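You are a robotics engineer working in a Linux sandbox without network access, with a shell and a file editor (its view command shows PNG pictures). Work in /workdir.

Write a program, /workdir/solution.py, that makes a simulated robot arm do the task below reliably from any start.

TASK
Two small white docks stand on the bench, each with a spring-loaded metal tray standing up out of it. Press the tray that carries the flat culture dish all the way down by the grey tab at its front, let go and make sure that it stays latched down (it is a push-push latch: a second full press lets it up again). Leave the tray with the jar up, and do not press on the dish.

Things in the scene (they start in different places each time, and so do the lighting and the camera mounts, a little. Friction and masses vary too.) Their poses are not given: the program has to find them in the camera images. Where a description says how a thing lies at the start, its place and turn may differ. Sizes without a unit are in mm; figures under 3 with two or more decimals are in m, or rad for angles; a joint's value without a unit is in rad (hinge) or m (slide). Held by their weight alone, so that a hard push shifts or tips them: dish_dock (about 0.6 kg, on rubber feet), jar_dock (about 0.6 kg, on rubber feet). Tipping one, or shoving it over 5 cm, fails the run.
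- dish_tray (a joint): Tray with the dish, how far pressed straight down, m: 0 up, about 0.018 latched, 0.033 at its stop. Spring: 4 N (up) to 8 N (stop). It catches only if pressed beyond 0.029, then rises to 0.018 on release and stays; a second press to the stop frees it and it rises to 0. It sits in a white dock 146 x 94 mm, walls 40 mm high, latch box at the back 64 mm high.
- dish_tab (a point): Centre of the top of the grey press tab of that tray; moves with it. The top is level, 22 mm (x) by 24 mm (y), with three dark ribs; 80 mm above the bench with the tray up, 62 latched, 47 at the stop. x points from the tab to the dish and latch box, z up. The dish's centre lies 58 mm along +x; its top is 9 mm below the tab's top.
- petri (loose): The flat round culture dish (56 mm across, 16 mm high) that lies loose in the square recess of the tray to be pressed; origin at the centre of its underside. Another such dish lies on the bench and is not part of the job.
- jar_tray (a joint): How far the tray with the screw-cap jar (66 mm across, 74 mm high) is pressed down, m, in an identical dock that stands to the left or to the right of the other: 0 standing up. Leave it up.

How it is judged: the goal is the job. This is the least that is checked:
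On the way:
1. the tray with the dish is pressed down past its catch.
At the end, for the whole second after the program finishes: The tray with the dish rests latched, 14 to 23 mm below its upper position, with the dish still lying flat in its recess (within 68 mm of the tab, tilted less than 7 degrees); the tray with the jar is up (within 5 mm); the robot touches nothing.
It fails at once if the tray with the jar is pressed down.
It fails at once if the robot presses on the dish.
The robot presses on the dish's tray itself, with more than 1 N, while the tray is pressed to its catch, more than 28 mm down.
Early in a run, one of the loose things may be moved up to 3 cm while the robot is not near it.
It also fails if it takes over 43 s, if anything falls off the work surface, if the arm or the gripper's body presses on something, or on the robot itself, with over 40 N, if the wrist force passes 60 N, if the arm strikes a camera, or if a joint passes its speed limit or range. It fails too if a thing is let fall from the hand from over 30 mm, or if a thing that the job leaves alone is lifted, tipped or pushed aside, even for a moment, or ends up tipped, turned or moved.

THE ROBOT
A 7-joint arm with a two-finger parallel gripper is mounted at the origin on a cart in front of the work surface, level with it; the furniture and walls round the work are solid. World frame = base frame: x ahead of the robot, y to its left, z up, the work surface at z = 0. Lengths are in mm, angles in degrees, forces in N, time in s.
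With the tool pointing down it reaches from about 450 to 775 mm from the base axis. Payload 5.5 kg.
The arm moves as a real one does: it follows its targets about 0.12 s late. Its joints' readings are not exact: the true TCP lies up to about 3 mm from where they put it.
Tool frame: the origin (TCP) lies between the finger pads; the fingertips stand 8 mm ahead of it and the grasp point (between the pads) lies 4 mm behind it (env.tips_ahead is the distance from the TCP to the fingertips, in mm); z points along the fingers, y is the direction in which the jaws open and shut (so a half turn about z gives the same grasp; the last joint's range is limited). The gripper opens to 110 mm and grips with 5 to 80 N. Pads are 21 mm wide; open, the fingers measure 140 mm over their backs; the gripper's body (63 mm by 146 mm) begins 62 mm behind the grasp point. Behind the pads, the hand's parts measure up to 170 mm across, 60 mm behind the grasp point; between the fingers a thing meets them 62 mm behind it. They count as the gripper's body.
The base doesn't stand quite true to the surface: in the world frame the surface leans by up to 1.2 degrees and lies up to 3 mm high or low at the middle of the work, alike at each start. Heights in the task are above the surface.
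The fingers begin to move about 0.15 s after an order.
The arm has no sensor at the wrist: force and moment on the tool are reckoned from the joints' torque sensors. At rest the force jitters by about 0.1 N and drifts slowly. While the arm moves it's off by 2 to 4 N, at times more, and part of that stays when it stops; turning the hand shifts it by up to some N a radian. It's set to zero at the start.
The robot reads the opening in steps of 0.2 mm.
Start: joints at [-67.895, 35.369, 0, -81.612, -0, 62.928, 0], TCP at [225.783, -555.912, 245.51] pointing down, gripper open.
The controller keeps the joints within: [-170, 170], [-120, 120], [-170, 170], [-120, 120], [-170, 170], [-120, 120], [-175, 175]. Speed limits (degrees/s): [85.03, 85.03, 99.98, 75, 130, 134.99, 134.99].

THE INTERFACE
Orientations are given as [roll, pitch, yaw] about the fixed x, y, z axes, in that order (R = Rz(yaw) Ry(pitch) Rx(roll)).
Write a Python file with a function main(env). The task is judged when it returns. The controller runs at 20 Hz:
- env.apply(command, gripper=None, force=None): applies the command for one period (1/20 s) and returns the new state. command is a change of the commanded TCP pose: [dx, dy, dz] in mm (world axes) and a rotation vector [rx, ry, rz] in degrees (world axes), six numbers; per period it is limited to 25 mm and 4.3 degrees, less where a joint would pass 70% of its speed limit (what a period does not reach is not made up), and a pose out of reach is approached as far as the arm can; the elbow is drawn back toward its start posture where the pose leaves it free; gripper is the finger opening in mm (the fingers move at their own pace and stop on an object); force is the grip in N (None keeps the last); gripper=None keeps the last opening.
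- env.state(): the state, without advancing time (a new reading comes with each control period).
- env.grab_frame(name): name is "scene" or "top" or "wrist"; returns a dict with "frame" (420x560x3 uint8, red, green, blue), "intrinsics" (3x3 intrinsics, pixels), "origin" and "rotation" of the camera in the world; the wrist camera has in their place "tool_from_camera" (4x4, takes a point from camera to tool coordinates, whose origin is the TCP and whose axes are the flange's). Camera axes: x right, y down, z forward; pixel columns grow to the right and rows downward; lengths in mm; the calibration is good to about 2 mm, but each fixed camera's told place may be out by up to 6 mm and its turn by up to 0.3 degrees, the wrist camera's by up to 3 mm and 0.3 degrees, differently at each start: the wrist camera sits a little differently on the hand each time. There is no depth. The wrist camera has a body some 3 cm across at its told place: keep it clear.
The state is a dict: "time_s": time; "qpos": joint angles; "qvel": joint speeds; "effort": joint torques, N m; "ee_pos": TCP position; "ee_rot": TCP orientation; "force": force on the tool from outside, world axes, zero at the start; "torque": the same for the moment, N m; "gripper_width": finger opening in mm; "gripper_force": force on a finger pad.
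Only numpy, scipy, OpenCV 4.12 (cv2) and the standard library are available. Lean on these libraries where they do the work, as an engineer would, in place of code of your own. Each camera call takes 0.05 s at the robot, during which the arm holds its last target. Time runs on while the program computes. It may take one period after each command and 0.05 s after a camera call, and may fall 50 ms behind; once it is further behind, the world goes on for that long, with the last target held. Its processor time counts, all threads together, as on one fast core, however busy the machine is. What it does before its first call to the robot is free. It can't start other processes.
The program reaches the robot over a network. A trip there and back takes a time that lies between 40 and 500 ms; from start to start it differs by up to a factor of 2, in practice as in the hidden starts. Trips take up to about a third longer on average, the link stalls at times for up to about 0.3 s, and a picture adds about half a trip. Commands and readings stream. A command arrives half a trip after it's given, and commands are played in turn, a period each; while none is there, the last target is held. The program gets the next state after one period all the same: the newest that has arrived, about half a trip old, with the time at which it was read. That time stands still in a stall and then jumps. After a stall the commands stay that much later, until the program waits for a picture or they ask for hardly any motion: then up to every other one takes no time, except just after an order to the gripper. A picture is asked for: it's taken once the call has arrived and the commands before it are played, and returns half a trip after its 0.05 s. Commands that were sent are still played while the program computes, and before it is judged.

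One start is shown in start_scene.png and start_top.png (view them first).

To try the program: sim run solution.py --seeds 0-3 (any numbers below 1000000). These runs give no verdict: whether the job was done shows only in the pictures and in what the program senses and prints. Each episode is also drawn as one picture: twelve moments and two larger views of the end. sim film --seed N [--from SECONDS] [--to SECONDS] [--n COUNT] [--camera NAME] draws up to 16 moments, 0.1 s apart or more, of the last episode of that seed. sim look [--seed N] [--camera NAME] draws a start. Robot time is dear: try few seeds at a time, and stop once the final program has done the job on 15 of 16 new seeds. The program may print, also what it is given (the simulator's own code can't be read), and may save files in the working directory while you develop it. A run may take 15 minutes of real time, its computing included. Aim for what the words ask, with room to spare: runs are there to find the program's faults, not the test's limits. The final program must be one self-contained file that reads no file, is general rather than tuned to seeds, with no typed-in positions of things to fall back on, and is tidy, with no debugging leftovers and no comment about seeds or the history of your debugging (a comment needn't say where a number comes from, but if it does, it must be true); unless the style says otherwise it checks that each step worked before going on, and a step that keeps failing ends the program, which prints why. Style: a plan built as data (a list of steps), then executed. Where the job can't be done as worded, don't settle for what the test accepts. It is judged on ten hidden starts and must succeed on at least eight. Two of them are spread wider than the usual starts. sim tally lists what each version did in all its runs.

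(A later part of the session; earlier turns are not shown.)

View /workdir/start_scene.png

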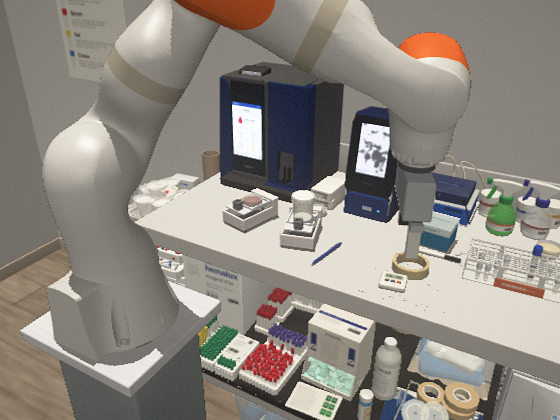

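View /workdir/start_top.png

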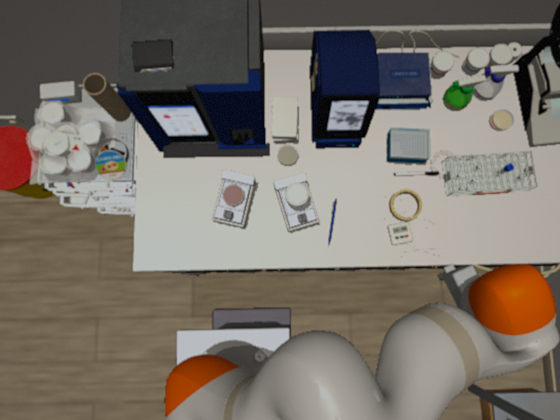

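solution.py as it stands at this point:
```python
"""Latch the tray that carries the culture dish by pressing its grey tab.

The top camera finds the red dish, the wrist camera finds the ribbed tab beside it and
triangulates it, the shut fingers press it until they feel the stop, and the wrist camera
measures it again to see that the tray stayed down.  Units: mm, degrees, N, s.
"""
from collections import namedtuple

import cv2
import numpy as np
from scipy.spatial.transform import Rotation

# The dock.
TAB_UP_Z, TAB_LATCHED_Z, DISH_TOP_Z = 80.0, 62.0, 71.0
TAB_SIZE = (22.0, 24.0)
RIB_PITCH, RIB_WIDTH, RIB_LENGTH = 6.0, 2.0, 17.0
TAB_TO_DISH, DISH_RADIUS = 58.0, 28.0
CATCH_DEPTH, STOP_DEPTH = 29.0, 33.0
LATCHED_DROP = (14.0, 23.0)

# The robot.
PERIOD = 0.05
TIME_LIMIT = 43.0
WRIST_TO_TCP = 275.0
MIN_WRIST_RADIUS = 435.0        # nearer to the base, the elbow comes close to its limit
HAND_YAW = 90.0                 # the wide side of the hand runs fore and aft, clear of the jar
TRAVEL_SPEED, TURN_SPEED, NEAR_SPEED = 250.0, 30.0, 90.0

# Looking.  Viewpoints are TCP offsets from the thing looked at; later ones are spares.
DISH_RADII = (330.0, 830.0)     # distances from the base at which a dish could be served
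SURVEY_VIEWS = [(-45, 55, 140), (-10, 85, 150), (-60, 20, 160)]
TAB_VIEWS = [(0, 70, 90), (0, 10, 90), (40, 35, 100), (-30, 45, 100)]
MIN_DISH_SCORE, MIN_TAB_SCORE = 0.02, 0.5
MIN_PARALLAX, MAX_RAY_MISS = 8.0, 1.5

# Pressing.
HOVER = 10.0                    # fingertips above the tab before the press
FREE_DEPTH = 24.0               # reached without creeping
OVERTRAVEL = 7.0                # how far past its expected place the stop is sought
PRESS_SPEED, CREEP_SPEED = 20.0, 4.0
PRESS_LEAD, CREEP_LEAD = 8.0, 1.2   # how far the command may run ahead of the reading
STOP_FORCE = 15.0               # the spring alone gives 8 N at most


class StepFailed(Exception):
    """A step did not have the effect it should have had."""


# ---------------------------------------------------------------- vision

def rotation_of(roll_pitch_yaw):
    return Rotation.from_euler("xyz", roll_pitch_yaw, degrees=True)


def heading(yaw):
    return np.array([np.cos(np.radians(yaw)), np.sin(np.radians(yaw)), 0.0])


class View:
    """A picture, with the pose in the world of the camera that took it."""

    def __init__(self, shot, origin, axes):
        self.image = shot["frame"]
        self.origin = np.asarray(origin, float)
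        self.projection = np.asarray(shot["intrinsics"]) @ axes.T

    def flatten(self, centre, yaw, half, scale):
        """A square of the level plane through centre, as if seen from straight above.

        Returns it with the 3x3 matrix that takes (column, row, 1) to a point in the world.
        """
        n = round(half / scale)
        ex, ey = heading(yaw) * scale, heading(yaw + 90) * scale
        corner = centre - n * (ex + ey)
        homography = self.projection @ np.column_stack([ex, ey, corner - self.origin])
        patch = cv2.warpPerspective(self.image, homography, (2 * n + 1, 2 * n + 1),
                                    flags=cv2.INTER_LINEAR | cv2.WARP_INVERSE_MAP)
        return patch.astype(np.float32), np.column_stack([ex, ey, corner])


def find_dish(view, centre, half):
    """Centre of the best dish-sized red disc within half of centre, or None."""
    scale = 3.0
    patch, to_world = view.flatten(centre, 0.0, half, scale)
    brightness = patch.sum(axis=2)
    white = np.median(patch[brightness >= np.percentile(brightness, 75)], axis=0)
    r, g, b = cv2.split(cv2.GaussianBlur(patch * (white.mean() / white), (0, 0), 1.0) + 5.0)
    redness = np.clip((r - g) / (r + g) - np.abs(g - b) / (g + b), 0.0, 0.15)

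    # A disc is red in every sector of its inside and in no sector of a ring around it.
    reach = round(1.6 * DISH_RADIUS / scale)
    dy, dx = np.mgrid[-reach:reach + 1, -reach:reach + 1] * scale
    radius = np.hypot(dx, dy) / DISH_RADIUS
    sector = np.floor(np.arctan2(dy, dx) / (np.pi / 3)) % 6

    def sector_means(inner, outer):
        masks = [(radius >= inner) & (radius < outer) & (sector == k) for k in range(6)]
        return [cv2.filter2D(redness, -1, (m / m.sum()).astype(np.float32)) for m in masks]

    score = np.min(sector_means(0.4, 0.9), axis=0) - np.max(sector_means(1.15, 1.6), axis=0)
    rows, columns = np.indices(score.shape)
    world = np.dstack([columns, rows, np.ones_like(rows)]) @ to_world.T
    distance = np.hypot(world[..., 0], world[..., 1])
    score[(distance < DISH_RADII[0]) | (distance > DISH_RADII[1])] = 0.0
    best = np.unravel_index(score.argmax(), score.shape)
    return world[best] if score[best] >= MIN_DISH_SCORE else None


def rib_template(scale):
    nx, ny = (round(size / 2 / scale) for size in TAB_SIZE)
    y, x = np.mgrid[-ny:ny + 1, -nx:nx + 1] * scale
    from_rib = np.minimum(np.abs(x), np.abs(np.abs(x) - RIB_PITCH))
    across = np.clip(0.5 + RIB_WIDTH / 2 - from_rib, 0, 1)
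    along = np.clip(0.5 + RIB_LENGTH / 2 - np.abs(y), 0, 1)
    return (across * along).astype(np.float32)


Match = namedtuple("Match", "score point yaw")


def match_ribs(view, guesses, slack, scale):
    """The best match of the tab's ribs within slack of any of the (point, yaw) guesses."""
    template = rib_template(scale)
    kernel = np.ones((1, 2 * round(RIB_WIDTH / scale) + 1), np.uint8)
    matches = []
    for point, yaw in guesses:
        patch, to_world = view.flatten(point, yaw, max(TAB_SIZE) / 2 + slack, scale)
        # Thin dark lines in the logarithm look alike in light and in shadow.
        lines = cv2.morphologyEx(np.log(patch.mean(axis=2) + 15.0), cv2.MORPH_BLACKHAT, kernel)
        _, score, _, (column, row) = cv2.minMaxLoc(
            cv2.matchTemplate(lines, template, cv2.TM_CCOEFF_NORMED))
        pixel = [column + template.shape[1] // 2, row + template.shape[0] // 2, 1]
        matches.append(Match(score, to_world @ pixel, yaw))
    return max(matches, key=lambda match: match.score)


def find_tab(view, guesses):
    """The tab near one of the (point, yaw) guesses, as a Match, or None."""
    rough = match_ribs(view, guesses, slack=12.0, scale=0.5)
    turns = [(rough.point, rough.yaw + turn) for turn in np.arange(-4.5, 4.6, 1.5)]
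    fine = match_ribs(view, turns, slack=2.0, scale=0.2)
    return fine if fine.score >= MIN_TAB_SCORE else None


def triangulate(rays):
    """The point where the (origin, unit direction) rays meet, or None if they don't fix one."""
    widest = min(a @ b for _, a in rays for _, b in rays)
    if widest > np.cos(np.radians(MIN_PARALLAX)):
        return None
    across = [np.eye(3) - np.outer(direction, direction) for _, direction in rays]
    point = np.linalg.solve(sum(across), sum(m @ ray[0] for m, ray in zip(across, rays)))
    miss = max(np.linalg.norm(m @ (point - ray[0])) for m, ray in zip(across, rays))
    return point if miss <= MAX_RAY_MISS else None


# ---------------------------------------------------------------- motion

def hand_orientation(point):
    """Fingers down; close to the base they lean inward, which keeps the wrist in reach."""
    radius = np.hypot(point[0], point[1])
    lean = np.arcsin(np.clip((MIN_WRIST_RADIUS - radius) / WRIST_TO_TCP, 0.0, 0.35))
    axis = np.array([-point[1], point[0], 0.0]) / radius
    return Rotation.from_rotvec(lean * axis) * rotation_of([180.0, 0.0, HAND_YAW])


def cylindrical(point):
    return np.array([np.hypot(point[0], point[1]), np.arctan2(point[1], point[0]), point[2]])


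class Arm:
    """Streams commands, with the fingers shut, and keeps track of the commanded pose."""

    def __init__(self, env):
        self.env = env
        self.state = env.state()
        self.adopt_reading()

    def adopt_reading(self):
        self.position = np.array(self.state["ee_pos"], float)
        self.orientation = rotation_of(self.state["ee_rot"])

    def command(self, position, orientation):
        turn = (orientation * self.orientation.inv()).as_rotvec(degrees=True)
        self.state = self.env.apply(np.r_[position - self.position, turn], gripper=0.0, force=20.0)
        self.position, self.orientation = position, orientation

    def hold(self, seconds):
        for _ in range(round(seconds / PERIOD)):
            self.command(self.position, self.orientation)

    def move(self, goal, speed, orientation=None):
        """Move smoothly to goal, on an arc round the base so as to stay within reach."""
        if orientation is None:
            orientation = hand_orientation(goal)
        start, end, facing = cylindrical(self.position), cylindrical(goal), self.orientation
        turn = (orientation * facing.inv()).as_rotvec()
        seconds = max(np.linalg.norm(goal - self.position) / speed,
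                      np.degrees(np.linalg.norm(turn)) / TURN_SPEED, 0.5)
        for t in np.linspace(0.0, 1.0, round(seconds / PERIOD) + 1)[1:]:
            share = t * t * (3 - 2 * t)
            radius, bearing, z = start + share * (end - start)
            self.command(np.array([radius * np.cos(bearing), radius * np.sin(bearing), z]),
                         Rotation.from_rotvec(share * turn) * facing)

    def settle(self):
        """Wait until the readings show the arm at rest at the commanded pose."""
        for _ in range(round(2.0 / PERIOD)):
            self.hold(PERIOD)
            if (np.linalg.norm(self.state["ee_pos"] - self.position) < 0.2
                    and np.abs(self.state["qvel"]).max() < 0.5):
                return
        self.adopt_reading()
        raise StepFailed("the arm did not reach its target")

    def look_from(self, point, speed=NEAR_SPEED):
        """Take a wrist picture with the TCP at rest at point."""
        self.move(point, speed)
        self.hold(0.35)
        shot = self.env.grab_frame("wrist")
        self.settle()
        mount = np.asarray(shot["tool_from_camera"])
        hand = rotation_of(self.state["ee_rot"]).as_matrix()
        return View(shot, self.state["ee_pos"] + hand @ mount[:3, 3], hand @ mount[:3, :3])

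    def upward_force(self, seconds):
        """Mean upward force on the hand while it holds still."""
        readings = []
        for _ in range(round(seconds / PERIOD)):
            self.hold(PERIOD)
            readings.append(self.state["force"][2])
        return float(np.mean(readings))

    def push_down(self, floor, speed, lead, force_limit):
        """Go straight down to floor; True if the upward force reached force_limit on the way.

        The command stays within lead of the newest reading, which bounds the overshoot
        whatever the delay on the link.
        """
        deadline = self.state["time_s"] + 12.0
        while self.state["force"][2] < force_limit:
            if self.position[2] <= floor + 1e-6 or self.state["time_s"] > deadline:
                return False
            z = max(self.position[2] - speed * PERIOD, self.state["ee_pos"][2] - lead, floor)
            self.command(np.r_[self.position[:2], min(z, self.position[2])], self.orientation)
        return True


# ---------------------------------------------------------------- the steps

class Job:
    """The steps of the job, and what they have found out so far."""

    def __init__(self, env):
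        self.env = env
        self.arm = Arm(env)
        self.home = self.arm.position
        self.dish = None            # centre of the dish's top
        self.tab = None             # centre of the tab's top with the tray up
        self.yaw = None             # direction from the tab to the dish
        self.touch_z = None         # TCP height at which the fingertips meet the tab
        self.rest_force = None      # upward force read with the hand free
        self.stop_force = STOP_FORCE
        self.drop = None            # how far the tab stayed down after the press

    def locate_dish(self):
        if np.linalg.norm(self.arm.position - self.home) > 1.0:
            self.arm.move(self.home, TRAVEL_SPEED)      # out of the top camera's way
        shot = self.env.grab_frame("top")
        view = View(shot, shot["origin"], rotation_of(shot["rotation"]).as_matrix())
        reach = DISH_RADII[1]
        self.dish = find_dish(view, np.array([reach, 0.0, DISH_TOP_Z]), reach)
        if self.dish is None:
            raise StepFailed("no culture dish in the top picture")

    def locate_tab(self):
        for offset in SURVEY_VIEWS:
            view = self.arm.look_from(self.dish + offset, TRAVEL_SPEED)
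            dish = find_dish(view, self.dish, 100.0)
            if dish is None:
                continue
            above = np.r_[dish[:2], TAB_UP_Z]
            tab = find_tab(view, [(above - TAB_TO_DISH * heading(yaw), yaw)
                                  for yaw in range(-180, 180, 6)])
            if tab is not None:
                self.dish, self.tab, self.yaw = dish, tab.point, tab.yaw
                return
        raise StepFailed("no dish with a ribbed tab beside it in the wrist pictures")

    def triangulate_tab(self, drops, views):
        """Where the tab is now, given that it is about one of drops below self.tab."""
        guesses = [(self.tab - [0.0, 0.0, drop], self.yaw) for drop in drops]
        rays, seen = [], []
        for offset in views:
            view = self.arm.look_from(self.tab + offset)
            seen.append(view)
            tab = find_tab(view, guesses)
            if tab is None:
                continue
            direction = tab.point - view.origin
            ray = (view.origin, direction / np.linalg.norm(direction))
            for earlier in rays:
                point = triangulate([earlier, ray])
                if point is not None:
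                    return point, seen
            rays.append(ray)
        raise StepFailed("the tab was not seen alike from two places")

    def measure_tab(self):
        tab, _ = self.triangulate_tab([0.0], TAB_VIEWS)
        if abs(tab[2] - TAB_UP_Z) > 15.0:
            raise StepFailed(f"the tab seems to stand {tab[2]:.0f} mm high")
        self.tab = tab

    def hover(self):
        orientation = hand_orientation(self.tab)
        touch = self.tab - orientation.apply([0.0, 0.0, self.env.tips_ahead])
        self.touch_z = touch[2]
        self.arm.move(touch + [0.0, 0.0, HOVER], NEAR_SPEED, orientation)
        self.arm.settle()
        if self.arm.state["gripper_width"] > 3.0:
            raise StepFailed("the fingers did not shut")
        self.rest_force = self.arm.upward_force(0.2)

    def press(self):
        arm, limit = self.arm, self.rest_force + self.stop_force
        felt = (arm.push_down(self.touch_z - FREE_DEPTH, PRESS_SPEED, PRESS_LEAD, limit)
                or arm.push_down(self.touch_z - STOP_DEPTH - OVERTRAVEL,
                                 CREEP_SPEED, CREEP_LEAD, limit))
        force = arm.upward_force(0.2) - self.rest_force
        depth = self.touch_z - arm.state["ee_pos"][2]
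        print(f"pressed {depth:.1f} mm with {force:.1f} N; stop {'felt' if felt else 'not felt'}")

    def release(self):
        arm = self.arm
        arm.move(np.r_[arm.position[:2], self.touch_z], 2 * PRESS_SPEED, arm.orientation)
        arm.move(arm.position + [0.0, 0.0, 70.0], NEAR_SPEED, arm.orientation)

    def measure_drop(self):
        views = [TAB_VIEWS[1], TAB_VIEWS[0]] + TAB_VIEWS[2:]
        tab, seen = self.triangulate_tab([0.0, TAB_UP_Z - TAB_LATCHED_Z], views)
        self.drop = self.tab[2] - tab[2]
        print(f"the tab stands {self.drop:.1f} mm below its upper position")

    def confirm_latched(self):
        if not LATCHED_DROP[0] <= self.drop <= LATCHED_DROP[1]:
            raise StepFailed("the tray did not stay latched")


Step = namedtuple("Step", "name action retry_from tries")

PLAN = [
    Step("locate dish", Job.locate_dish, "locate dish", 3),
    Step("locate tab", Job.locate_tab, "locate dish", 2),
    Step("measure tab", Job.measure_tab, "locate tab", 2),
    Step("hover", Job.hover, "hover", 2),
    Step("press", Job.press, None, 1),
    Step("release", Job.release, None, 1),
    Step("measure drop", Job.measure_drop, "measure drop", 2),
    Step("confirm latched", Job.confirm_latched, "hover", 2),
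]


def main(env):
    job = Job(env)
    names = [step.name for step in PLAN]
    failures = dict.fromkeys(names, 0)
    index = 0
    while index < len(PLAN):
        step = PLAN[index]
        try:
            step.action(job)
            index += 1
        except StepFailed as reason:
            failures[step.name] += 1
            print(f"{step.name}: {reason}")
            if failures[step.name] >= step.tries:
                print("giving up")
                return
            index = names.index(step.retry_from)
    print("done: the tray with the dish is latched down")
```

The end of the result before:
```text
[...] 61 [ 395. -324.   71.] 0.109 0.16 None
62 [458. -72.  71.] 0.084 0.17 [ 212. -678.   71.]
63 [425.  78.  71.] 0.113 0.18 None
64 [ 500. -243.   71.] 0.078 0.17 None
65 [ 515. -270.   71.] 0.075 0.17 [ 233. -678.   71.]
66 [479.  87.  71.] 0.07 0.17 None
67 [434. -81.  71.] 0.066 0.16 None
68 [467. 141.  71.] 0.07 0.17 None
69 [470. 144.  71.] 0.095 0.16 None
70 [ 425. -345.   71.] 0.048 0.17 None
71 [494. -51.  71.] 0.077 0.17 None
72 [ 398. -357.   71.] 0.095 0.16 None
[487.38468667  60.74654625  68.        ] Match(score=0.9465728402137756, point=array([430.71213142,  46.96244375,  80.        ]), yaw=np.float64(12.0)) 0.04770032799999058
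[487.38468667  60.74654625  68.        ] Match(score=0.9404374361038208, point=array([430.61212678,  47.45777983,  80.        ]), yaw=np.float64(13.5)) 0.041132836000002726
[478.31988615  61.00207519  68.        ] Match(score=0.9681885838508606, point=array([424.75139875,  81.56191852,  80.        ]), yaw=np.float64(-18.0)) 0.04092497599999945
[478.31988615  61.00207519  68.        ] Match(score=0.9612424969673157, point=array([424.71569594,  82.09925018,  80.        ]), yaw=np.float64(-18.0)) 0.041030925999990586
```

```bash
cd /workdir; cat solution.py hook.py > dev.py; sim run dev.py --seeds 24,22
cat > pl.py <<'E'
import pickle,sys,numpy as np
log,pics,views=pickle.load(open(sys.argv[1],'rb'))
for i,(c,s) in enumerate(log):
    if s['ee_pos'][2]<105 and i%int(sys.argv[2])==0: print('%.2f cmd %.2f z %.2f'%(s['time_s'],c[2],s['ee_pos'][2]),s['force'].round(1),(s['ee_pos']-c)[:2].round(2),s['qpos'][3].round(1),round(s['gripper_force'],1))
E
python3 pl.py $(ls -t d/r_*|head -1) 2
```

```text
seed 24: ran (19.4 s, 0.17 s of it while the program computed)
  peaks (forces smoothed over 0.04 s; joint_speed as a share of its limit): {'wrist_N': 49.3, 'joint_speed': 0.49}
  printed:
    0.0 locate dish [467.  72.  71.]
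      tab (0.92, [424.5, 80.9, 80.0], -18.0)
    4.1 locate tab [479.  60.  71.]
      tab (0.93, [424.0, 80.5, 80.0], -19.5)
      tab (0.96, [424.4, 81.6, 80.0], -19.5)
    6.9 measure tab [423.8  80.6  84.1]
    8.4 hover 
    pressed 31.4 mm with 31.1 N; stop felt
    13.7 press 
    15.3 release 
      tab (0.94, [424.2, 80.8, 66.1], -19.5)
      tab (0.92, [423.9, 80.8, 66.1], -19.5)
    the tab stands 18.4 mm below its upper position
    17.9 measure drop 
    17.9 confirm latched 
    done: the tray with the dish is latched down
    tag 88750
seed 22: ran (17.37 s, 0.14 s of it while the program computed)
  peaks (forces smoothed over 0.04 s; joint_speed as a share of its limit): {'wrist_N': 47.16, 'joint_speed': 0.46}
  printed:
    0.0 locate dish [ 413. -315.   71.]
      tab (0.96, [360.7, -313.5, 80.0], -1.5)
    2.3 locate tab [ 416. -315.   71.]
      tab (0.93, [360.5, -313.2, 80.0], -1.5)
      tab (0.96, [360.5, -314.0, 80.0], -1.5)
    5.1 measure tab [ 360.8 -313.2   77. ]
    6.6 hover 
    pressed 32.2 mm with 30.1 N; stop felt
    11.8 press 
    13.4 release 
      tab (0.97, [361.0, -313.3, 59.0], -1.5)
      tab (0.93, [361.0, -313.1, 59.0], -1.5)
    the tab stands 18.8 mm below its upper position
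    15.9 measure drop 
    15.9 confirm latched 
    done: the tray with the dish is latched down
    tag 88866
seed 22 drawn, picture: /workdir/pics/film_5_22.png
seed 24 drawn, picture: /workdir/pics/film_5_24.png
2 run
6.28 cmd 95.04 z 96.95 [-1.2  0.2  0.3] [-0.08  0.3 ] -108.8 0.0
6.35 cmd 95.04 z 95.53 [-0.2  0.8  1.1] [-0.09  0.1 ] -108.8 0.0
6.47 cmd 95.04 z 95.09 [-0.2  1.   1.5] [-0.03  0.01] -108.7 0.0
6.58 cmd 95.04 z 95.05 [-0.4  0.7  1.4] [-0. -0.] -108.7 0.0
6.67 cmd 94.04 z 95.04 [-0.2  0.7  1.6] [-0.01 -0.01] -108.7 0.0
6.78 cmd 92.04 z 95.04 [-0.4  0.7  1.6] [-0.   -0.01] -108.7 0.0
6.88 cmd 90.04 z 94.58 [-0.   0.5  1.5] [ 0.02 -0.03] -108.7 0.0
6.97 cmd 88.04 z 92.94 [-0.5  1.3  1.5] [ 0.01 -0.01] -108.8 0.0
7.07 cmd 86.04 z 91.16 [-0.7  1.4  0.8] [ 0.01 -0.01] -108.8 0.0
7.17 cmd 84.04 z 89.33 [-1.   0.6  1.1] [-0.01 -0.01] -108.8 0.0
7.24 cmd 82.04 z 87.96 [-1.   0.3  0.9] [-0.   -0.01] -108.8 0.0
7.25 cmd 80.04 z 87.80 [-1.1  0.4  0.6] [-0. -0.] -108.8 0.0
7.47 cmd 78.80 z 83.70 [-1.5  1.5  3.9] [0.02 0.01] -108.8 2.2
7.58 cmd 76.80 z 82.92 [-2.   1.7  4.9] [0.03 0.02] -108.8 2.3
7.67 cmd 74.80 z 81.35 [-2.   2.8  4.5] [0.04 0.02] -108.8 2.5
7.73 cmd 72.80 z 80.49 [-1.9  3.5  4.4] [0.03 0.04] -108.8 2.5
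7.87 cmd 71.77 z 78.29 [-1.6  3.5  6. ] [0.04 0.06] -108.8 2.7
7.97 cmd 69.77 z 76.18 [-1.9  3.6  6.4] [0.07 0.08] -108.8 2.8
8.06 cmd 67.77 z 74.52 [-1.1  3.7  6.7] [0.08 0.1 ] -108.7 2.9
8.17 cmd 66.04 z 72.83 [-1.4  3.7  7. ] [0.09 0.12] -108.7 2.9
8.28 cmd 64.04 z 71.08 [-0.4  4.   7.5] [0.1  0.13] -108.7 3.1
8.38 cmd 62.29 z 68.99 [-0.2  4.4  7.8] [0.11 0.15] -108.7 3.2
8.46 cmd 61.04 z 67.53 [-1.2  4.9  6.9] [0.12 0.17] -108.7 3.3
8.57 cmd 61.04 z 65.40 [-0.7  4.4  7. ] [0.13 0.2 ] -108.7 3.5
8.67 cmd 61.04 z 63.67 [-0.2  4.5  7.7] [0.14 0.22] -108.7 3.6
8.78 cmd 61.04 z 61.78 [-1.3  5.2  8.1] [0.15 0.24] -108.7 3.6
8.87 cmd 60.64 z 61.29 [-1.1  5.   8.1] [0.15 0.24] -108.7 3.5
8.97 cmd 60.24 z 61.16 [-0.9  5.4  8.4] [0.16 0.25] -108.7 3.5
9.07 cmd 59.91 z 61.00 [-0.8  5.5  8.7] [0.16 0.25] -108.7 3.6
9.15 cmd 59.61 z 60.75 [-0.9  6.   9. ] [0.16 0.25] -108.7 3.6
9.26 cmd 59.39 z 60.34 [-0.2  5.5  8.7] [0.17 0.26] -108.7 3.6
9.37 cmd 59.02 z 60.00 [0.2 5.9 8.7] [0.17 0.26] -108.7 3.6
9.47 cmd 58.73 z 59.71 [0.9 6.  9. ] [0.17 0.26] -108.7 3.6
9.54 cmd 58.36 z 59.51 [1.1 6.2 8.7] [0.16 0.27] -108.7 3.7
9.68 cmd 58.11 z 59.06 [0.8 6.3 9. ] [0.17 0.27] -108.7 3.7
9.78 cmd 57.73 z 58.74 [0.5 6.  9.1] [0.16 0.24] -108.6 3.7
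9.86 cmd 57.39 z 58.51 [0.4 6.1 8.8] [0.16 0.23] -108.6 3.7
9.97 cmd 57.22 z 58.17 [1.1 5.7 9.2] [0.16 0.23] -108.6 3.7
10.07 cmd 56.85 z 57.77 [1.3 5.6 9.2] [0.17 0.24] -108.6 3.8
10.18 cmd 56.45 z 57.49 [1.1 6.1 9.3] [0.17 0.24] -108.6 3.8
10.27 cmd 56.18 z 57.25 [1.2 5.9 9.2] [0.17 0.25] -108.6 3.8
10.36 cmd 55.85 z 56.93 [1.6 5.5 9. ] [0.18 0.25] -108.6 3.8
10.47 cmd 55.53 z 56.52 [1.7 5.9 9. ] [0.18 0.25] -108.6 3.8
10.57 cmd 55.18 z 56.26 [1.8 5.7 9.1] [0.18 0.26] -108.6 3.8
10.68 cmd 54.90 z 55.92 [1.8 6.  8.7] [0.17 0.25] -108.6 3.8
10.77 cmd 54.58 z 55.60 [2.4 6.1 8.9] [0.18 0.26] -108.6 3.9
10.85 cmd 54.23 z 55.33 [2.1 5.8 9.5] [0.18 0.27] -108.6 3.9
10.96 cmd 53.93 z 55.00 [2.2 6.1 9.5] [0.18 0.27] -108.6 3.9
11.06 cmd 53.60 z 54.67 [1.8 5.6 9.7] [0.19 0.27] -108.6 3.9
11.17 cmd 53.37 z 54.35 [1.5 5.7 9.6] [0.19 0.23] -108.6 3.9
11.27 cmd 53.01 z 54.03 [1.9 5.7 9.5] [0.18 0.24] -108.6 3.9
11.35 cmd 52.67 z 53.76 [1.8 6.1 9.7] [0.18 0.24] -108.6 3.9
11.45 cmd 52.40 z 53.47 [1.7 6.5 9.4] [0.18 0.24] -108.6 4.0
11.57 cmd 52.07 z 53.13 [ 0.1  7.3 20.1] [0.19 0.24] -108.6 9.2
11.67 cmd 52.07 z 53.00 [-1.8  8.4 29.1] [0.19 0.22] -108.6 13.8
11.76 cmd 52.07 z 52.87 [-3.6  9.5 38.3] [0.18 0.21] -108.6 18.5
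11.87 cmd 53.49 z 52.77 [-5.4 10.2 46.4] [0.18 0.18] -108.6 22.4
11.96 cmd 57.22 z 52.75 [-5.5 10.4 47. ] [0.19 0.18] -108.6 22.8
12.06 cmd 62.50 z 52.91 [-3.4  9.1 35. ] [0.17 0.21] -108.6 16.8
12.18 cmd 68.55 z 54.62 [1.2 5.  6.1] [0.15 0.24] -108.6 3.3
12.28 cmd 74.61 z 58.52 [0.6 4.2 5. ] [0.13 0.2 ] -108.6 2.8
12.35 cmd 79.89 z 62.41 [-0.9  2.7  4.2] [0.11 0.16] -108.7 2.5
12.47 cmd 83.62 z 69.23 [-1.2 -0.6 -1. ] [0.02 0.01] -108.7 0.0
12.57 cmd 85.04 z 75.53 [-1.5 -0.3  0.3] [ 0.02 -0.03] -108.8 0.0
12.68 cmd 88.04 z 80.43 [-0.7  0.4  0.7] [ 0.03 -0.03] -108.8 0.0
12.78 cmd 95.97 z 83.82 [-1.   0.5  0. ] [ 0.04 -0.04] -108.8 0.0
12.88 cmd 107.19 z 85.56 [-1.3  1.1 -1. ] [-0.01 -0.01] -108.8 0.0
12.97 cmd 120.04 z 89.51 [-0.6  0.7 -1.2] [-0.07  0.06] -108.8 0.0
13.06 cmd 132.89 z 96.84 [-1.2  0.4 -1.1] [-0.06  0.05] -108.7 0.0
```

```bash
cd /workdir; python3 - <<'E'
s=open('solution.py').read()
def rep(a,b):
    global s
    assert s.count(a)==1,a
    s=s.replace(a,b)
def between(a,b,new):
    global s
    i=s.index(a);j=s.index(b,i);s=s[:i]+new+s[j:]
rep("TIME_LIMIT = 43.0\n","")
rep("CATCH_DEPTH, STOP_DEPTH = 29.0, 33.0\nLATCHED_DROP = (14.0, 23.0)\n","STOP_DEPTH = 33.0\nLATCHED_DROP, UP_DROP = (14.0, 23.0), (-5.0, 5.0)\nMAX_TAB_TO_DISH = 68.0\n")
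rep("MIN_WRIST_RADIUS = 435.0 ","MIN_WRIST_RADIUS = 430.0 ")
rep("= 250.0, 30.0, 90.0","= 200.0, 30.0, 90.0")
between("# Pressing.","\n\nclass StepFailed",'''# Pressing.  A pace is a speed and how far the command may run ahead of the newest reading.
Pace = namedtuple("Pace", "speed lead")
TOUCH, PRESS, CREEP = Pace(7.0, 6.0), Pace(20.0, 12.0), Pace(2.0, 0.45)
HOVER = 9.0                     # fingertips above the tab before the press
SEEN_MARGIN = 6.0               # allowance for a tab height that comes from the camera
FELT_MARGIN = 1.8               # the same for one that comes from the finger pads
PAD_TOUCH_FORCE = 0.5
SPRING_FORCE = (2.0, 14.0)      # 4 to 8 N, widened by the error of the force reading
STOP_RISE = 4.0                 # rise in force that marks the stop
''')
between("def cylindrical","class Arm","")
between("    def move(self","    def settle",'''    def move(self, goal, speed, orientation=None):
        """Move smoothly to goal in a straight line, bent outward where it nears the base."""
        if orientation is None:
            orientation = hand_orientation(goal)
        start, facing = self.position, self.orientation
        inner = min(np.hypot(*start[:2]), np.hypot(*goal[:2]), MIN_WRIST_RADIUS + 20.0)
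        turn = (orientation * facing.inv()).as_rotvec()
        seconds = max(np.linalg.norm(goal - start) / speed,
                      np.degrees(np.linalg.norm(turn)) / TURN_SPEED, 0.5)
        for t in np.linspace(0.0, 1.0, round(seconds / PERIOD) + 1)[1:]:
            share = t * t * (3 - 2 * t)
            point = start + share * (goal - start)
            point[:2] *= max(1.0, inner / np.hypot(*point[:2]))
            self.command(point, Rotation.from_rotvec(share * turn) * facing)

''')
between("    def settle","    def look_from",'''    def settle(self):
        """Wait for the arm to rest at the commanded pose; False if it ends up elsewhere."""
        for _ in range(round(2.0 / PERIOD)):
            self.hold(PERIOD)
            if (np.linalg.norm(self.state["ee_pos"] - self.position) < 0.3
                    and np.abs(self.state["qvel"]).max() < 0.5):
                return True
        self.adopt_reading()
        return False

''')
rep("self.hold(0.35)","self.hold(0.5)")
between("    def push_down","\n# ---------------------------------------------------------------- the steps",'''    def push_down(self, floor, pace, until):
        """Go straight down to floor, or until a reading satisfies until.

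        Returns the height of the last reading before that one, or None if none came.
        The limit on the lead bounds the overshoot whatever the delay on the link.
        """
        deadline = self.state["time_s"] + 20.0
        last_z = self.state["ee_pos"][2]
        while not until(self.state):
            last_z = self.state["ee_pos"][2]
            if last_z < floor + 0.4 or self.state["time_s"] > deadline:
                return None
            z = max(self.position[2] - pace.speed * PERIOD, last_z - pace.lead, floor)
            self.command(np.r_[self.position[:2], min(z, self.position[2])], self.orientation)
        return last_z

''')
between("        self.touch_z = None","    def locate_dish",'''        self.touch_z = None         # TCP height at which the fingertips meet the tab
        self.margin = None          # how far touch_z may be out
        self.rest_force = None      # upward force read with the hand free
        self.drop = None            # how far the tab stayed down after the press
        self.view = None            # the latest close picture of the tab

''')
rep("rays, seen = [], []","rays = []")
rep("""            view = self.arm.look_from(self.tab + offset)
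            seen.append(view)
""","""            view = self.view = self.arm.look_from(self.tab + offset)
""")
rep("return point, seen","return point")
rep("tab, _ = self.tri","tab = self.tri")
between("    def hover","Step = namedtuple",'''    def hover(self):
        orientation = hand_orientation(self.tab)
        touch = self.tab - orientation.apply([0.0, 0.0, self.env.tips_ahead])
        self.touch_z, self.margin = touch[2], SEEN_MARGIN
        self.arm.move(touch + [0.0, 0.0, HOVER], NEAR_SPEED, orientation)
        if not self.arm.settle():
            raise StepFailed("the hand did not arrive above the tab")
        if self.arm.state["gripper_width"] > 3.0:
            raise StepFailed("the fingers did not shut")
        self.rest_force = self.arm.upward_force(0.2)

    def load(self, state):
        return state["force"][2] - self.rest_force

    def touch(self):
        felt_z = self.arm.push_down(
            self.touch_z - SEEN_MARGIN - 2.0, TOUCH,
            lambda s: s["gripper_force"] > PAD_TOUCH_FORCE or self.load(s) > SPRING_FORCE[1])
        if self.load(self.arm.state) > SPRING_FORCE[1]:
            self.release()
            raise StepFailed("the fingers met something that does not give way")
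        if felt_z is None:
            if self.arm.upward_force(0.3) - self.rest_force < SPRING_FORCE[0]:
                self.release()
                raise StepFailed("the fingers did not meet the tab")
        elif felt_z > self.touch_z - SEEN_MARGIN:
            self.touch_z, self.margin = felt_z, FELT_MARGIN

    def press(self):
        """Go down briskly to just short of the stop, then creep until it is felt."""
        arm, stop_z = self.arm, self.touch_z - STOP_DEPTH
        felt_z = arm.push_down(stop_z + self.margin, PRESS,
                               lambda s: self.load(s) > SPRING_FORCE[1])
        if felt_z is None:
            limit = arm.upward_force(0.15) + STOP_RISE
            felt_z = arm.push_down(stop_z - SEEN_MARGIN, CREEP, lambda s: s["force"][2] > limit)
        depth = self.touch_z - arm.state["ee_pos"][2]
        print(f"pressed {depth:.1f} mm; the stop was {'not felt' if felt_z is None else 'felt'}")

    def release(self):
        arm = self.arm
        arm.move(np.r_[arm.position[:2], self.touch_z], 2 * PRESS.speed, arm.orientation)
        arm.move(arm.position + [0.0, 0.0, 70.0], NEAR_SPEED, arm.orientation)

    def measure_drop(self):
        views = [TAB_VIEWS[1], TAB_VIEWS[0]] + TAB_VIEWS[2:]
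        tab = self.triangulate_tab([0.0, TAB_UP_Z - TAB_LATCHED_Z], views)
        self.drop = self.tab[2] - tab[2]
        print(f"the tab stands {self.drop:.1f} mm below its upper position")
        # A second press would free a latched tray, so a doubtful reading must not lead to one.
        if not any(low <= self.drop <= high for low, high in (LATCHED_DROP, UP_DROP)):
            raise StepFailed("the tray seems neither up nor latched")

    def confirm_latched(self):
        if self.drop < LATCHED_DROP[0]:
            raise StepFailed("the tray came up again")

    def confirm_dish(self):
        level = self.tab[2] - self.drop - (TAB_UP_Z - DISH_TOP_Z)
        dish = find_dish(self.view, np.r_[self.dish[:2], level], 100.0)
        if dish is None or np.linalg.norm((dish - self.tab)[:2]) > MAX_TAB_TO_DISH:
            raise StepFailed("the dish is not seen in its recess")


''')
rep('''    Step("press", Job''','''    Step("touch", Job.touch, "measure tab", 2),
    Step("press", Job''')
rep('''"hover", 2),
]''','''"hover", 2),
    Step("confirm dish", Job.confirm_dish, "measure drop", 2),
]''')
rep('''    Step("confirm dish", Job.confirm_dish, "measure drop", 2),''','''    Step("confirm dish", Job.confirm_dish, None, 1),''')
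rep('''Step = namedtuple("Step", "name action retry_from tries")
''','''# When a step fails, the plan goes back to retry_from, until that step has had its tries.
Step = namedtuple("Step", "name action retry_from tries")
''')
open('solution.py','w').write(s)
E
cat solution.py hook.py > dev.py; sim run dev.py --seeds 21,64,20; for f in $(ls -t d/r_*|head -3); do echo $f; python3 pl.py $f 5; done
```

```text
seed 21: ran (21.62 s, 0.14 s of it while the program computed)
  peaks (forces smoothed over 0.04 s; joint_speed as a share of its limit): {'wrist_N': 17.97, 'joint_speed': 0.47}
  printed:
    0.0 locate dish [464.  84.  71.]
      tab (0.95, [411.7, 107.3, 80.0], -28.5)
    4.7 locate tab [461.  78.  71.]
      tab (0.93, [411.8, 106.3, 80.0], -28.5)
      tab (0.94, [412.2, 108.1, 80.0], -28.5)
    7.6 measure tab [411.3 106.5  86.5]
    8.9 hover 
    10.7 touch 
    pressed 33.5 mm; the stop was felt
    15.7 press 
    17.4 release 
      tab (0.97, [411.7, 106.6, 68.5], -28.5)
      tab (0.92, [411.3, 106.7, 68.5], -28.5)
    the tab stands 18.6 mm below its upper position
    20.2 measure drop 
    20.2 confirm latched 
    20.2 confirm dish 
    done: the tray with the dish is latched down
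    tag 43240
seed 64: ran (22.38 s, 0.15 s of it while the program computed)
  peaks (forces smoothed over 0.04 s; joint_speed as a share of its limit): {'wrist_N': 19.39, 'joint_speed': 0.48}
  printed:
    0.0 locate dish [470. 105.  71.]
      tab (0.96, [418.2, 73.8, 80.0], 27.0)
    5.2 locate tab [470. 102.  71.]
      tab (0.95, [418.3, 73.9, 80.0], 27.0)
      tab (0.97, [418.6, 74.6, 80.0], 27.0)
    8.1 measure tab [418.2  73.9  82.6]
    9.5 hover 
    10.7 touch 
    pressed 33.3 mm; the stop was felt
    16.3 press 
    17.9 release 
      tab (0.96, [418.7, 74.2, 64.6], 27.0)
      tab (0.96, [418.3, 74.2, 64.6], 27.0)
    the tab stands 18.2 mm below its upper position
    20.9 measure drop 
    20.9 confirm latched 
    20.9 confirm dish 
    done: the tray with the dish is latched down
    tag 39605
seed 20: ran (22.38 s, 0.13 s of it while the program computed)
  peaks (forces smoothed over 0.04 s; joint_speed as a share of its limit): {'wrist_N': 19.46, 'joint_speed': 0.45}
  printed:
    0.0 locate dish [482.  54.  71.]
      tab (0.94, [429.8, 45.7, 80.0], 13.5)
    4.8 locate tab [485.  60.  71.]
      tab (0.94, [429.8, 45.4, 80.0], 13.5)
      tab (0.94, [430.3, 47.1, 80.0], 13.5)
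    7.8 measure tab [429.4  45.5  85.8]
    9.2 hover 
    10.9 touch 
    pressed 33.5 mm; the stop was felt
    16.3 press 
    18.0 release 
      tab (0.96, [429.9, 45.6, 67.8], 13.5)
      tab (0.95, [429.4, 45.7, 67.8], 13.5)
    the tab stands 18.3 mm below its upper position
    20.9 measure drop 
    20.9 confirm latched 
    20.9 confirm dish 
    done: the tray with the dish is latched down
    tag 51675
seed 20 drawn, picture: /workdir/pics/film_8_20.png
seed 21 drawn, picture: /workdir/pics/film_8_21.png
seed 64 drawn, picture: /workdir/pics/film_8_64.png
3 run
d/r_51675.pkl
9.09 cmd 102.85 z 102.86 [ 1.7 -0.5  1. ] [-0.01  0.01] -116.4 0.0
9.33 cmd 102.15 z 102.85 [ 1.8 -0.5  1.3] [0.01 0.01] -116.4 0.0
9.57 cmd 100.40 z 102.56 [ 2.1 -0.1  1.4] [ 0.01 -0.  ] -116.4 0.0
9.84 cmd 98.65 z 100.79 [ 1.9 -0.1  1.3] [0. 0.] -116.4 0.0
10.09 cmd 96.90 z 99.09 [1.8 0.1 1.5] [0. 0.] -116.5 0.0
10.32 cmd 95.15 z 97.53 [2.2 0.8 0.9] [0. 0.] -116.5 0.0
10.59 cmd 93.40 z 95.60 [2.2 0.4 0.5] [0.   0.01] -116.5 0.0
10.82 cmd 91.65 z 94.02 [1.2 0.7 1.2] [-0.  0.] -116.5 0.0
11.07 cmd 87.30 z 92.34 [-0.4 -0.   5.6] [0.03 0.02] -116.5 2.1
11.34 cmd 82.30 z 88.80 [0.6 1.7 7.2] [0.05 0.05] -116.5 2.5
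11.56 cmd 77.30 z 84.52 [1.6 2.2 6.9] [0.09 0.1 ] -116.5 2.8
11.84 cmd 72.30 z 78.87 [1.1 3.3 7.2] [0.12 0.16] -116.5 3.1
12.09 cmd 67.30 z 73.88 [0.6 3.3 8.3] [0.15 0.2 ] -116.5 3.4
12.33 cmd 62.82 z 69.07 [0.8 4.3 8.9] [0.19 0.26] -116.4 3.8
12.59 cmd 62.82 z 64.16 [0.7 5.5 8.1] [0.23 0.29] -116.4 4.0
12.82 cmd 62.82 z 62.99 [0.9 5.5 8.5] [0.24 0.28] -116.4 3.8
13.09 cmd 62.52 z 62.97 [0.8 5.1 8.3] [0.24 0.27] -116.4 3.8
13.34 cmd 62.33 z 62.72 [0.7 5.5 8.3] [0.24 0.28] -116.4 3.8
13.58 cmd 62.17 z 62.57 [0.5 5.9 8.3] [0.24 0.28] -116.4 3.8
13.82 cmd 61.95 z 62.38 [0.6 6.  8.6] [0.24 0.29] -116.4 3.8
14.07 cmd 61.75 z 62.17 [0.4 5.9 8.2] [0.24 0.29] -116.4 3.9
14.33 cmd 61.59 z 61.99 [0.8 6.2 8.2] [0.24 0.29] -116.4 3.9
14.55 cmd 61.38 z 61.82 [0.8 6.5 8.4] [0.25 0.29] -116.4 3.9
14.79 cmd 61.22 z 61.63 [1.1 6.4 8.8] [0.25 0.29] -116.4 3.9
15.09 cmd 61.00 z 61.42 [1.1 6.5 8.7] [0.26 0.3 ] -116.4 3.9
15.32 cmd 60.83 z 61.23 [0.9 6.5 8.8] [0.25 0.3 ] -116.4 3.9
15.57 cmd 60.62 z 61.04 [1.  6.6 8.9] [0.25 0.3 ] -116.4 3.9
15.83 cmd 60.41 z 60.83 [1.1 6.5 9.3] [0.26 0.3 ] -116.4 3.9
16.09 cmd 60.23 z 60.65 [1.4 6.5 9.3] [0.26 0.31] -116.4 3.9
16.32 cmd 60.06 z 60.50 [ 0.7  6.7 13. ] [0.26 0.31] -116.4 5.9
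16.56 cmd 67.14 z 60.39 [-1.   6.2 20.3] [0.26 0.32] -116.4 9.4
16.83 cmd 81.49 z 64.34 [2.4 4.9 5.3] [0.19 0.26] -116.4 3.0
17.09 cmd 92.72 z 77.68 [ 2.   1.2 -0.4] [ 0.02 -0.  ] -116.5 0.0
17.34 cmd 100.48 z 90.38 [1.9 0.  0.8] [ 0.05 -0.  ] -116.5 0.0
17.57 cmd 129.02 z 96.28 [ 1.9  1.5 -0.2] [-0.06 -0.01] -116.5 0.0
d/r_39605.pkl
9.17 cmd 99.57 z 102.24 [ 0.6 -0.1 -3.5] [-0.08  0.39] -116.7 0.0
9.40 cmd 99.57 z 99.61 [-0.1 -0.8 -2.5] [-0.02  0.  ] -116.7 0.0
9.66 cmd 98.87 z 99.57 [-0.1 -0.7 -2.5] [-0.01  0.02] -116.7 0.0
9.91 cmd 97.12 z 99.44 [-0.  -0.9 -2.5] [ 0.01 -0.02] -116.7 0.0
10.17 cmd 95.37 z 97.80 [-0.2  0.2 -2.4] [-0.01  0.  ] -116.7 0.0
10.41 cmd 93.62 z 96.12 [-0.7 -0.4 -2.4] [-0. -0.] -116.7 0.0
10.67 cmd 91.87 z 94.31 [-0.1 -0.5 -1.3] [-0. -0.] -116.8 0.1
10.75 cmd 87.52 z 93.77 [-0.7 -0.4  3.2] [ 0.01 -0.  ] -116.8 2.1
11.18 cmd 82.52 z 91.86 [-2.  -0.3  3.6] [0.03 0.02] -116.8 2.1
11.38 cmd 77.81 z 88.86 [-0.8 -0.1  3.7] [0.05 0.05] -116.8 2.5
11.68 cmd 72.86 z 83.08 [-0.4  1.   4.5] [0.09 0.11] -116.8 2.9
11.93 cmd 67.86 z 78.28 [0.7 1.9 5.7] [0.12 0.17] -116.8 3.1
12.16 cmd 63.11 z 73.78 [-1.  4.  6.] [0.16 0.21] -116.7 3.4
12.43 cmd 63.11 z 68.47 [-1.   4.6  7. ] [0.2  0.27] -116.7 3.9
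12.67 cmd 63.11 z 63.94 [0.8 4.9 6.6] [0.23 0.33] -116.7 3.9
12.91 cmd 63.11 z 63.27 [0.4 4.2 6.3] [0.23 0.34] -116.7 3.8
13.18 cmd 62.81 z 63.27 [0.4 4.1 6.6] [0.24 0.33] -116.7 3.8
13.43 cmd 62.58 z 63.00 [0.4 4.9 6.5] [0.24 0.34] -116.7 3.8
13.64 cmd 62.49 z 62.88 [0.3 4.7 6.5] [0.25 0.35] -116.7 3.8
13.93 cmd 62.24 z 62.67 [0.6 4.2 6.5] [0.25 0.31] -116.7 3.8
14.14 cmd 62.05 z 62.47 [0.8 4.2 6.3] [0.25 0.31] -116.7 3.9
14.43 cmd 61.86 z 62.27 [1.  4.5 6.6] [0.25 0.31] -116.7 3.9
14.67 cmd 61.68 z 62.10 [1.2 4.4 6.6] [0.25 0.32] -116.7 3.9
14.92 cmd 61.49 z 61.91 [1.  4.6 6.8] [0.25 0.32] -116.7 3.9
15.18 cmd 61.30 z 61.69 [0.8 4.9 6.9] [0.26 0.32] -116.7 3.9
15.40 cmd 61.10 z 61.53 [0.3 4.9 6.8] [0.25 0.33] -116.7 3.9
15.67 cmd 60.95 z 61.37 [0.3 4.7 7. ] [0.25 0.33] -116.7 3.9
15.87 cmd 60.78 z 61.21 [0.2 4.5 7.1] [0.26 0.32] -116.7 3.9
16.14 cmd 60.56 z 61.00 [-0.4  4.3  9.2] [0.25 0.33] -116.7 5.1
16.43 cmd 63.32 z 60.88 [-1.7  4.1 16.4] [0.26 0.34] -116.6 8.6
16.64 cmd 75.94 z 61.36 [0.4 4.  5.2] [0.23 0.32] -116.7 3.6
16.89 cmd 89.58 z 70.16 [0.2 2.4 2. ] [0.16 0.22] -116.7 2.5
17.18 cmd 95.10 z 85.93 [ 0.7 -0.5 -1.7] [0.03 0.02] -116.8 0.0
17.43 cmd 116.46 z 93.93 [-0.   0.2 -2.6] [0.04 0.01] -116.8 0.0
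d/r_43240.pkl
8.63 cmd 103.46 z 104.11 [ 1.2 -0.7 -0. ] [-0.09  0.07] -116.7 0.0
8.87 cmd 103.46 z 103.47 [ 1.3 -0.7  0.3] [-0.01  0.01] -116.7 0.0
9.13 cmd 102.06 z 103.45 [ 1.1 -0.8  0.4] [0.01 0.01] -116.7 0.0
9.38 cmd 100.31 z 102.16 [ 1.6 -0.6  0.8] [ 0.   -0.01] -116.7 0.0
9.62 cmd 98.56 z 100.41 [ 1.3 -0.7  1.2] [-0. -0.] -116.7 0.0
9.83 cmd 96.81 z 98.96 [0.4 0.1 0.2] [-0. -0.] -116.7 0.0
10.10 cmd 95.06 z 97.56 [1.3 0.9 0.5] [-0.01 -0.  ] -116.7 0.0
10.38 cmd 93.31 z 96.55 [ 1.5  0.8 -0. ] [0.01 0.  ] -116.7 0.0
10.57 cmd 91.56 z 95.22 [ 1.8 -0.1  0.1] [-0.01 -0.  ] -116.8 0.0
10.89 cmd 87.21 z 93.07 [0.8 0.2 5.5] [0.03 0.03] -116.8 2.2
11.13 cmd 82.21 z 91.20 [-0.2  0.8  6.7] [0.05 0.05] -116.8 2.4
11.38 cmd 77.21 z 86.75 [1.5 2.3 6.1] [0.07 0.09] -116.8 2.7
11.63 cmd 72.21 z 81.61 [0.7 2.8 7.1] [0.11 0.16] -116.8 3.0
11.88 cmd 67.21 z 76.80 [-0.1  3.   8.6] [0.15 0.22] -116.8 3.3
12.13 cmd 64.02 z 71.65 [0.5 3.6 8.4] [0.19 0.27] -116.7 3.7
12.35 cmd 64.02 z 67.33 [0.2 4.9 8.6] [0.21 0.33] -116.7 4.0
12.63 cmd 64.02 z 64.23 [2.1 6.1 8.7] [0.23 0.36] -116.7 3.8
12.87 cmd 63.73 z 64.18 [1.8 6.1 8.8] [0.23 0.36] -116.7 3.8
13.12 cmd 63.56 z 63.95 [2.1 6.2 8.9] [0.24 0.37] -116.7 3.8
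13.39 cmd 63.35 z 63.73 [1.8 6.2 8.8] [0.24 0.36] -116.7 3.9
13.64 cmd 63.12 z 63.51 [2.3 5.9 9. ] [0.24 0.37] -116.7 3.9
13.86 cmd 62.90 z 63.31 [2.3 5.8 8.6] [0.24 0.37] -116.7 3.9
14.12 cmd 62.68 z 63.08 [2.5 5.5 8.8] [0.24 0.37] -116.7 3.9
14.38 cmd 62.44 z 62.85 [2.3 5.6 9.1] [0.24 0.37] -116.7 3.9
14.63 cmd 62.22 z 62.63 [2.5 5.8 9. ] [0.24 0.38] -116.7 3.9
14.88 cmd 62.00 z 62.40 [2.1 5.9 9.2] [0.24 0.37] -116.7 3.9
15.13 cmd 61.78 z 62.18 [1.8 5.9 8.8] [0.25 0.38] -116.7 3.9
15.35 cmd 61.55 z 61.98 [2.1 6.2 8.5] [0.25 0.39] -116.7 4.0
15.64 cmd 61.34 z 61.74 [ 1.9  6.  10.3] [0.25 0.39] -116.7 4.7
15.88 cmd 64.07 z 61.61 [ 0.6  6.1 17.7] [0.27 0.43] -116.7 8.2
16.13 cmd 76.75 z 64.11 [3.7 4.4 7.4] [0.2  0.34] -116.7 3.2
16.38 cmd 90.47 z 75.99 [ 1.5 -0.  -1.4] [0.05 0.06] -116.8 0.0
16.64 cmd 96.01 z 89.93 [ 0.2 -0.2  0.4] [0.03 0.  ] -116.8 0.0
16.89 cmd 117.37 z 96.50 [ 1.2  0.4 -0.9] [-0.04  0.  ] -116.7 0.0
```

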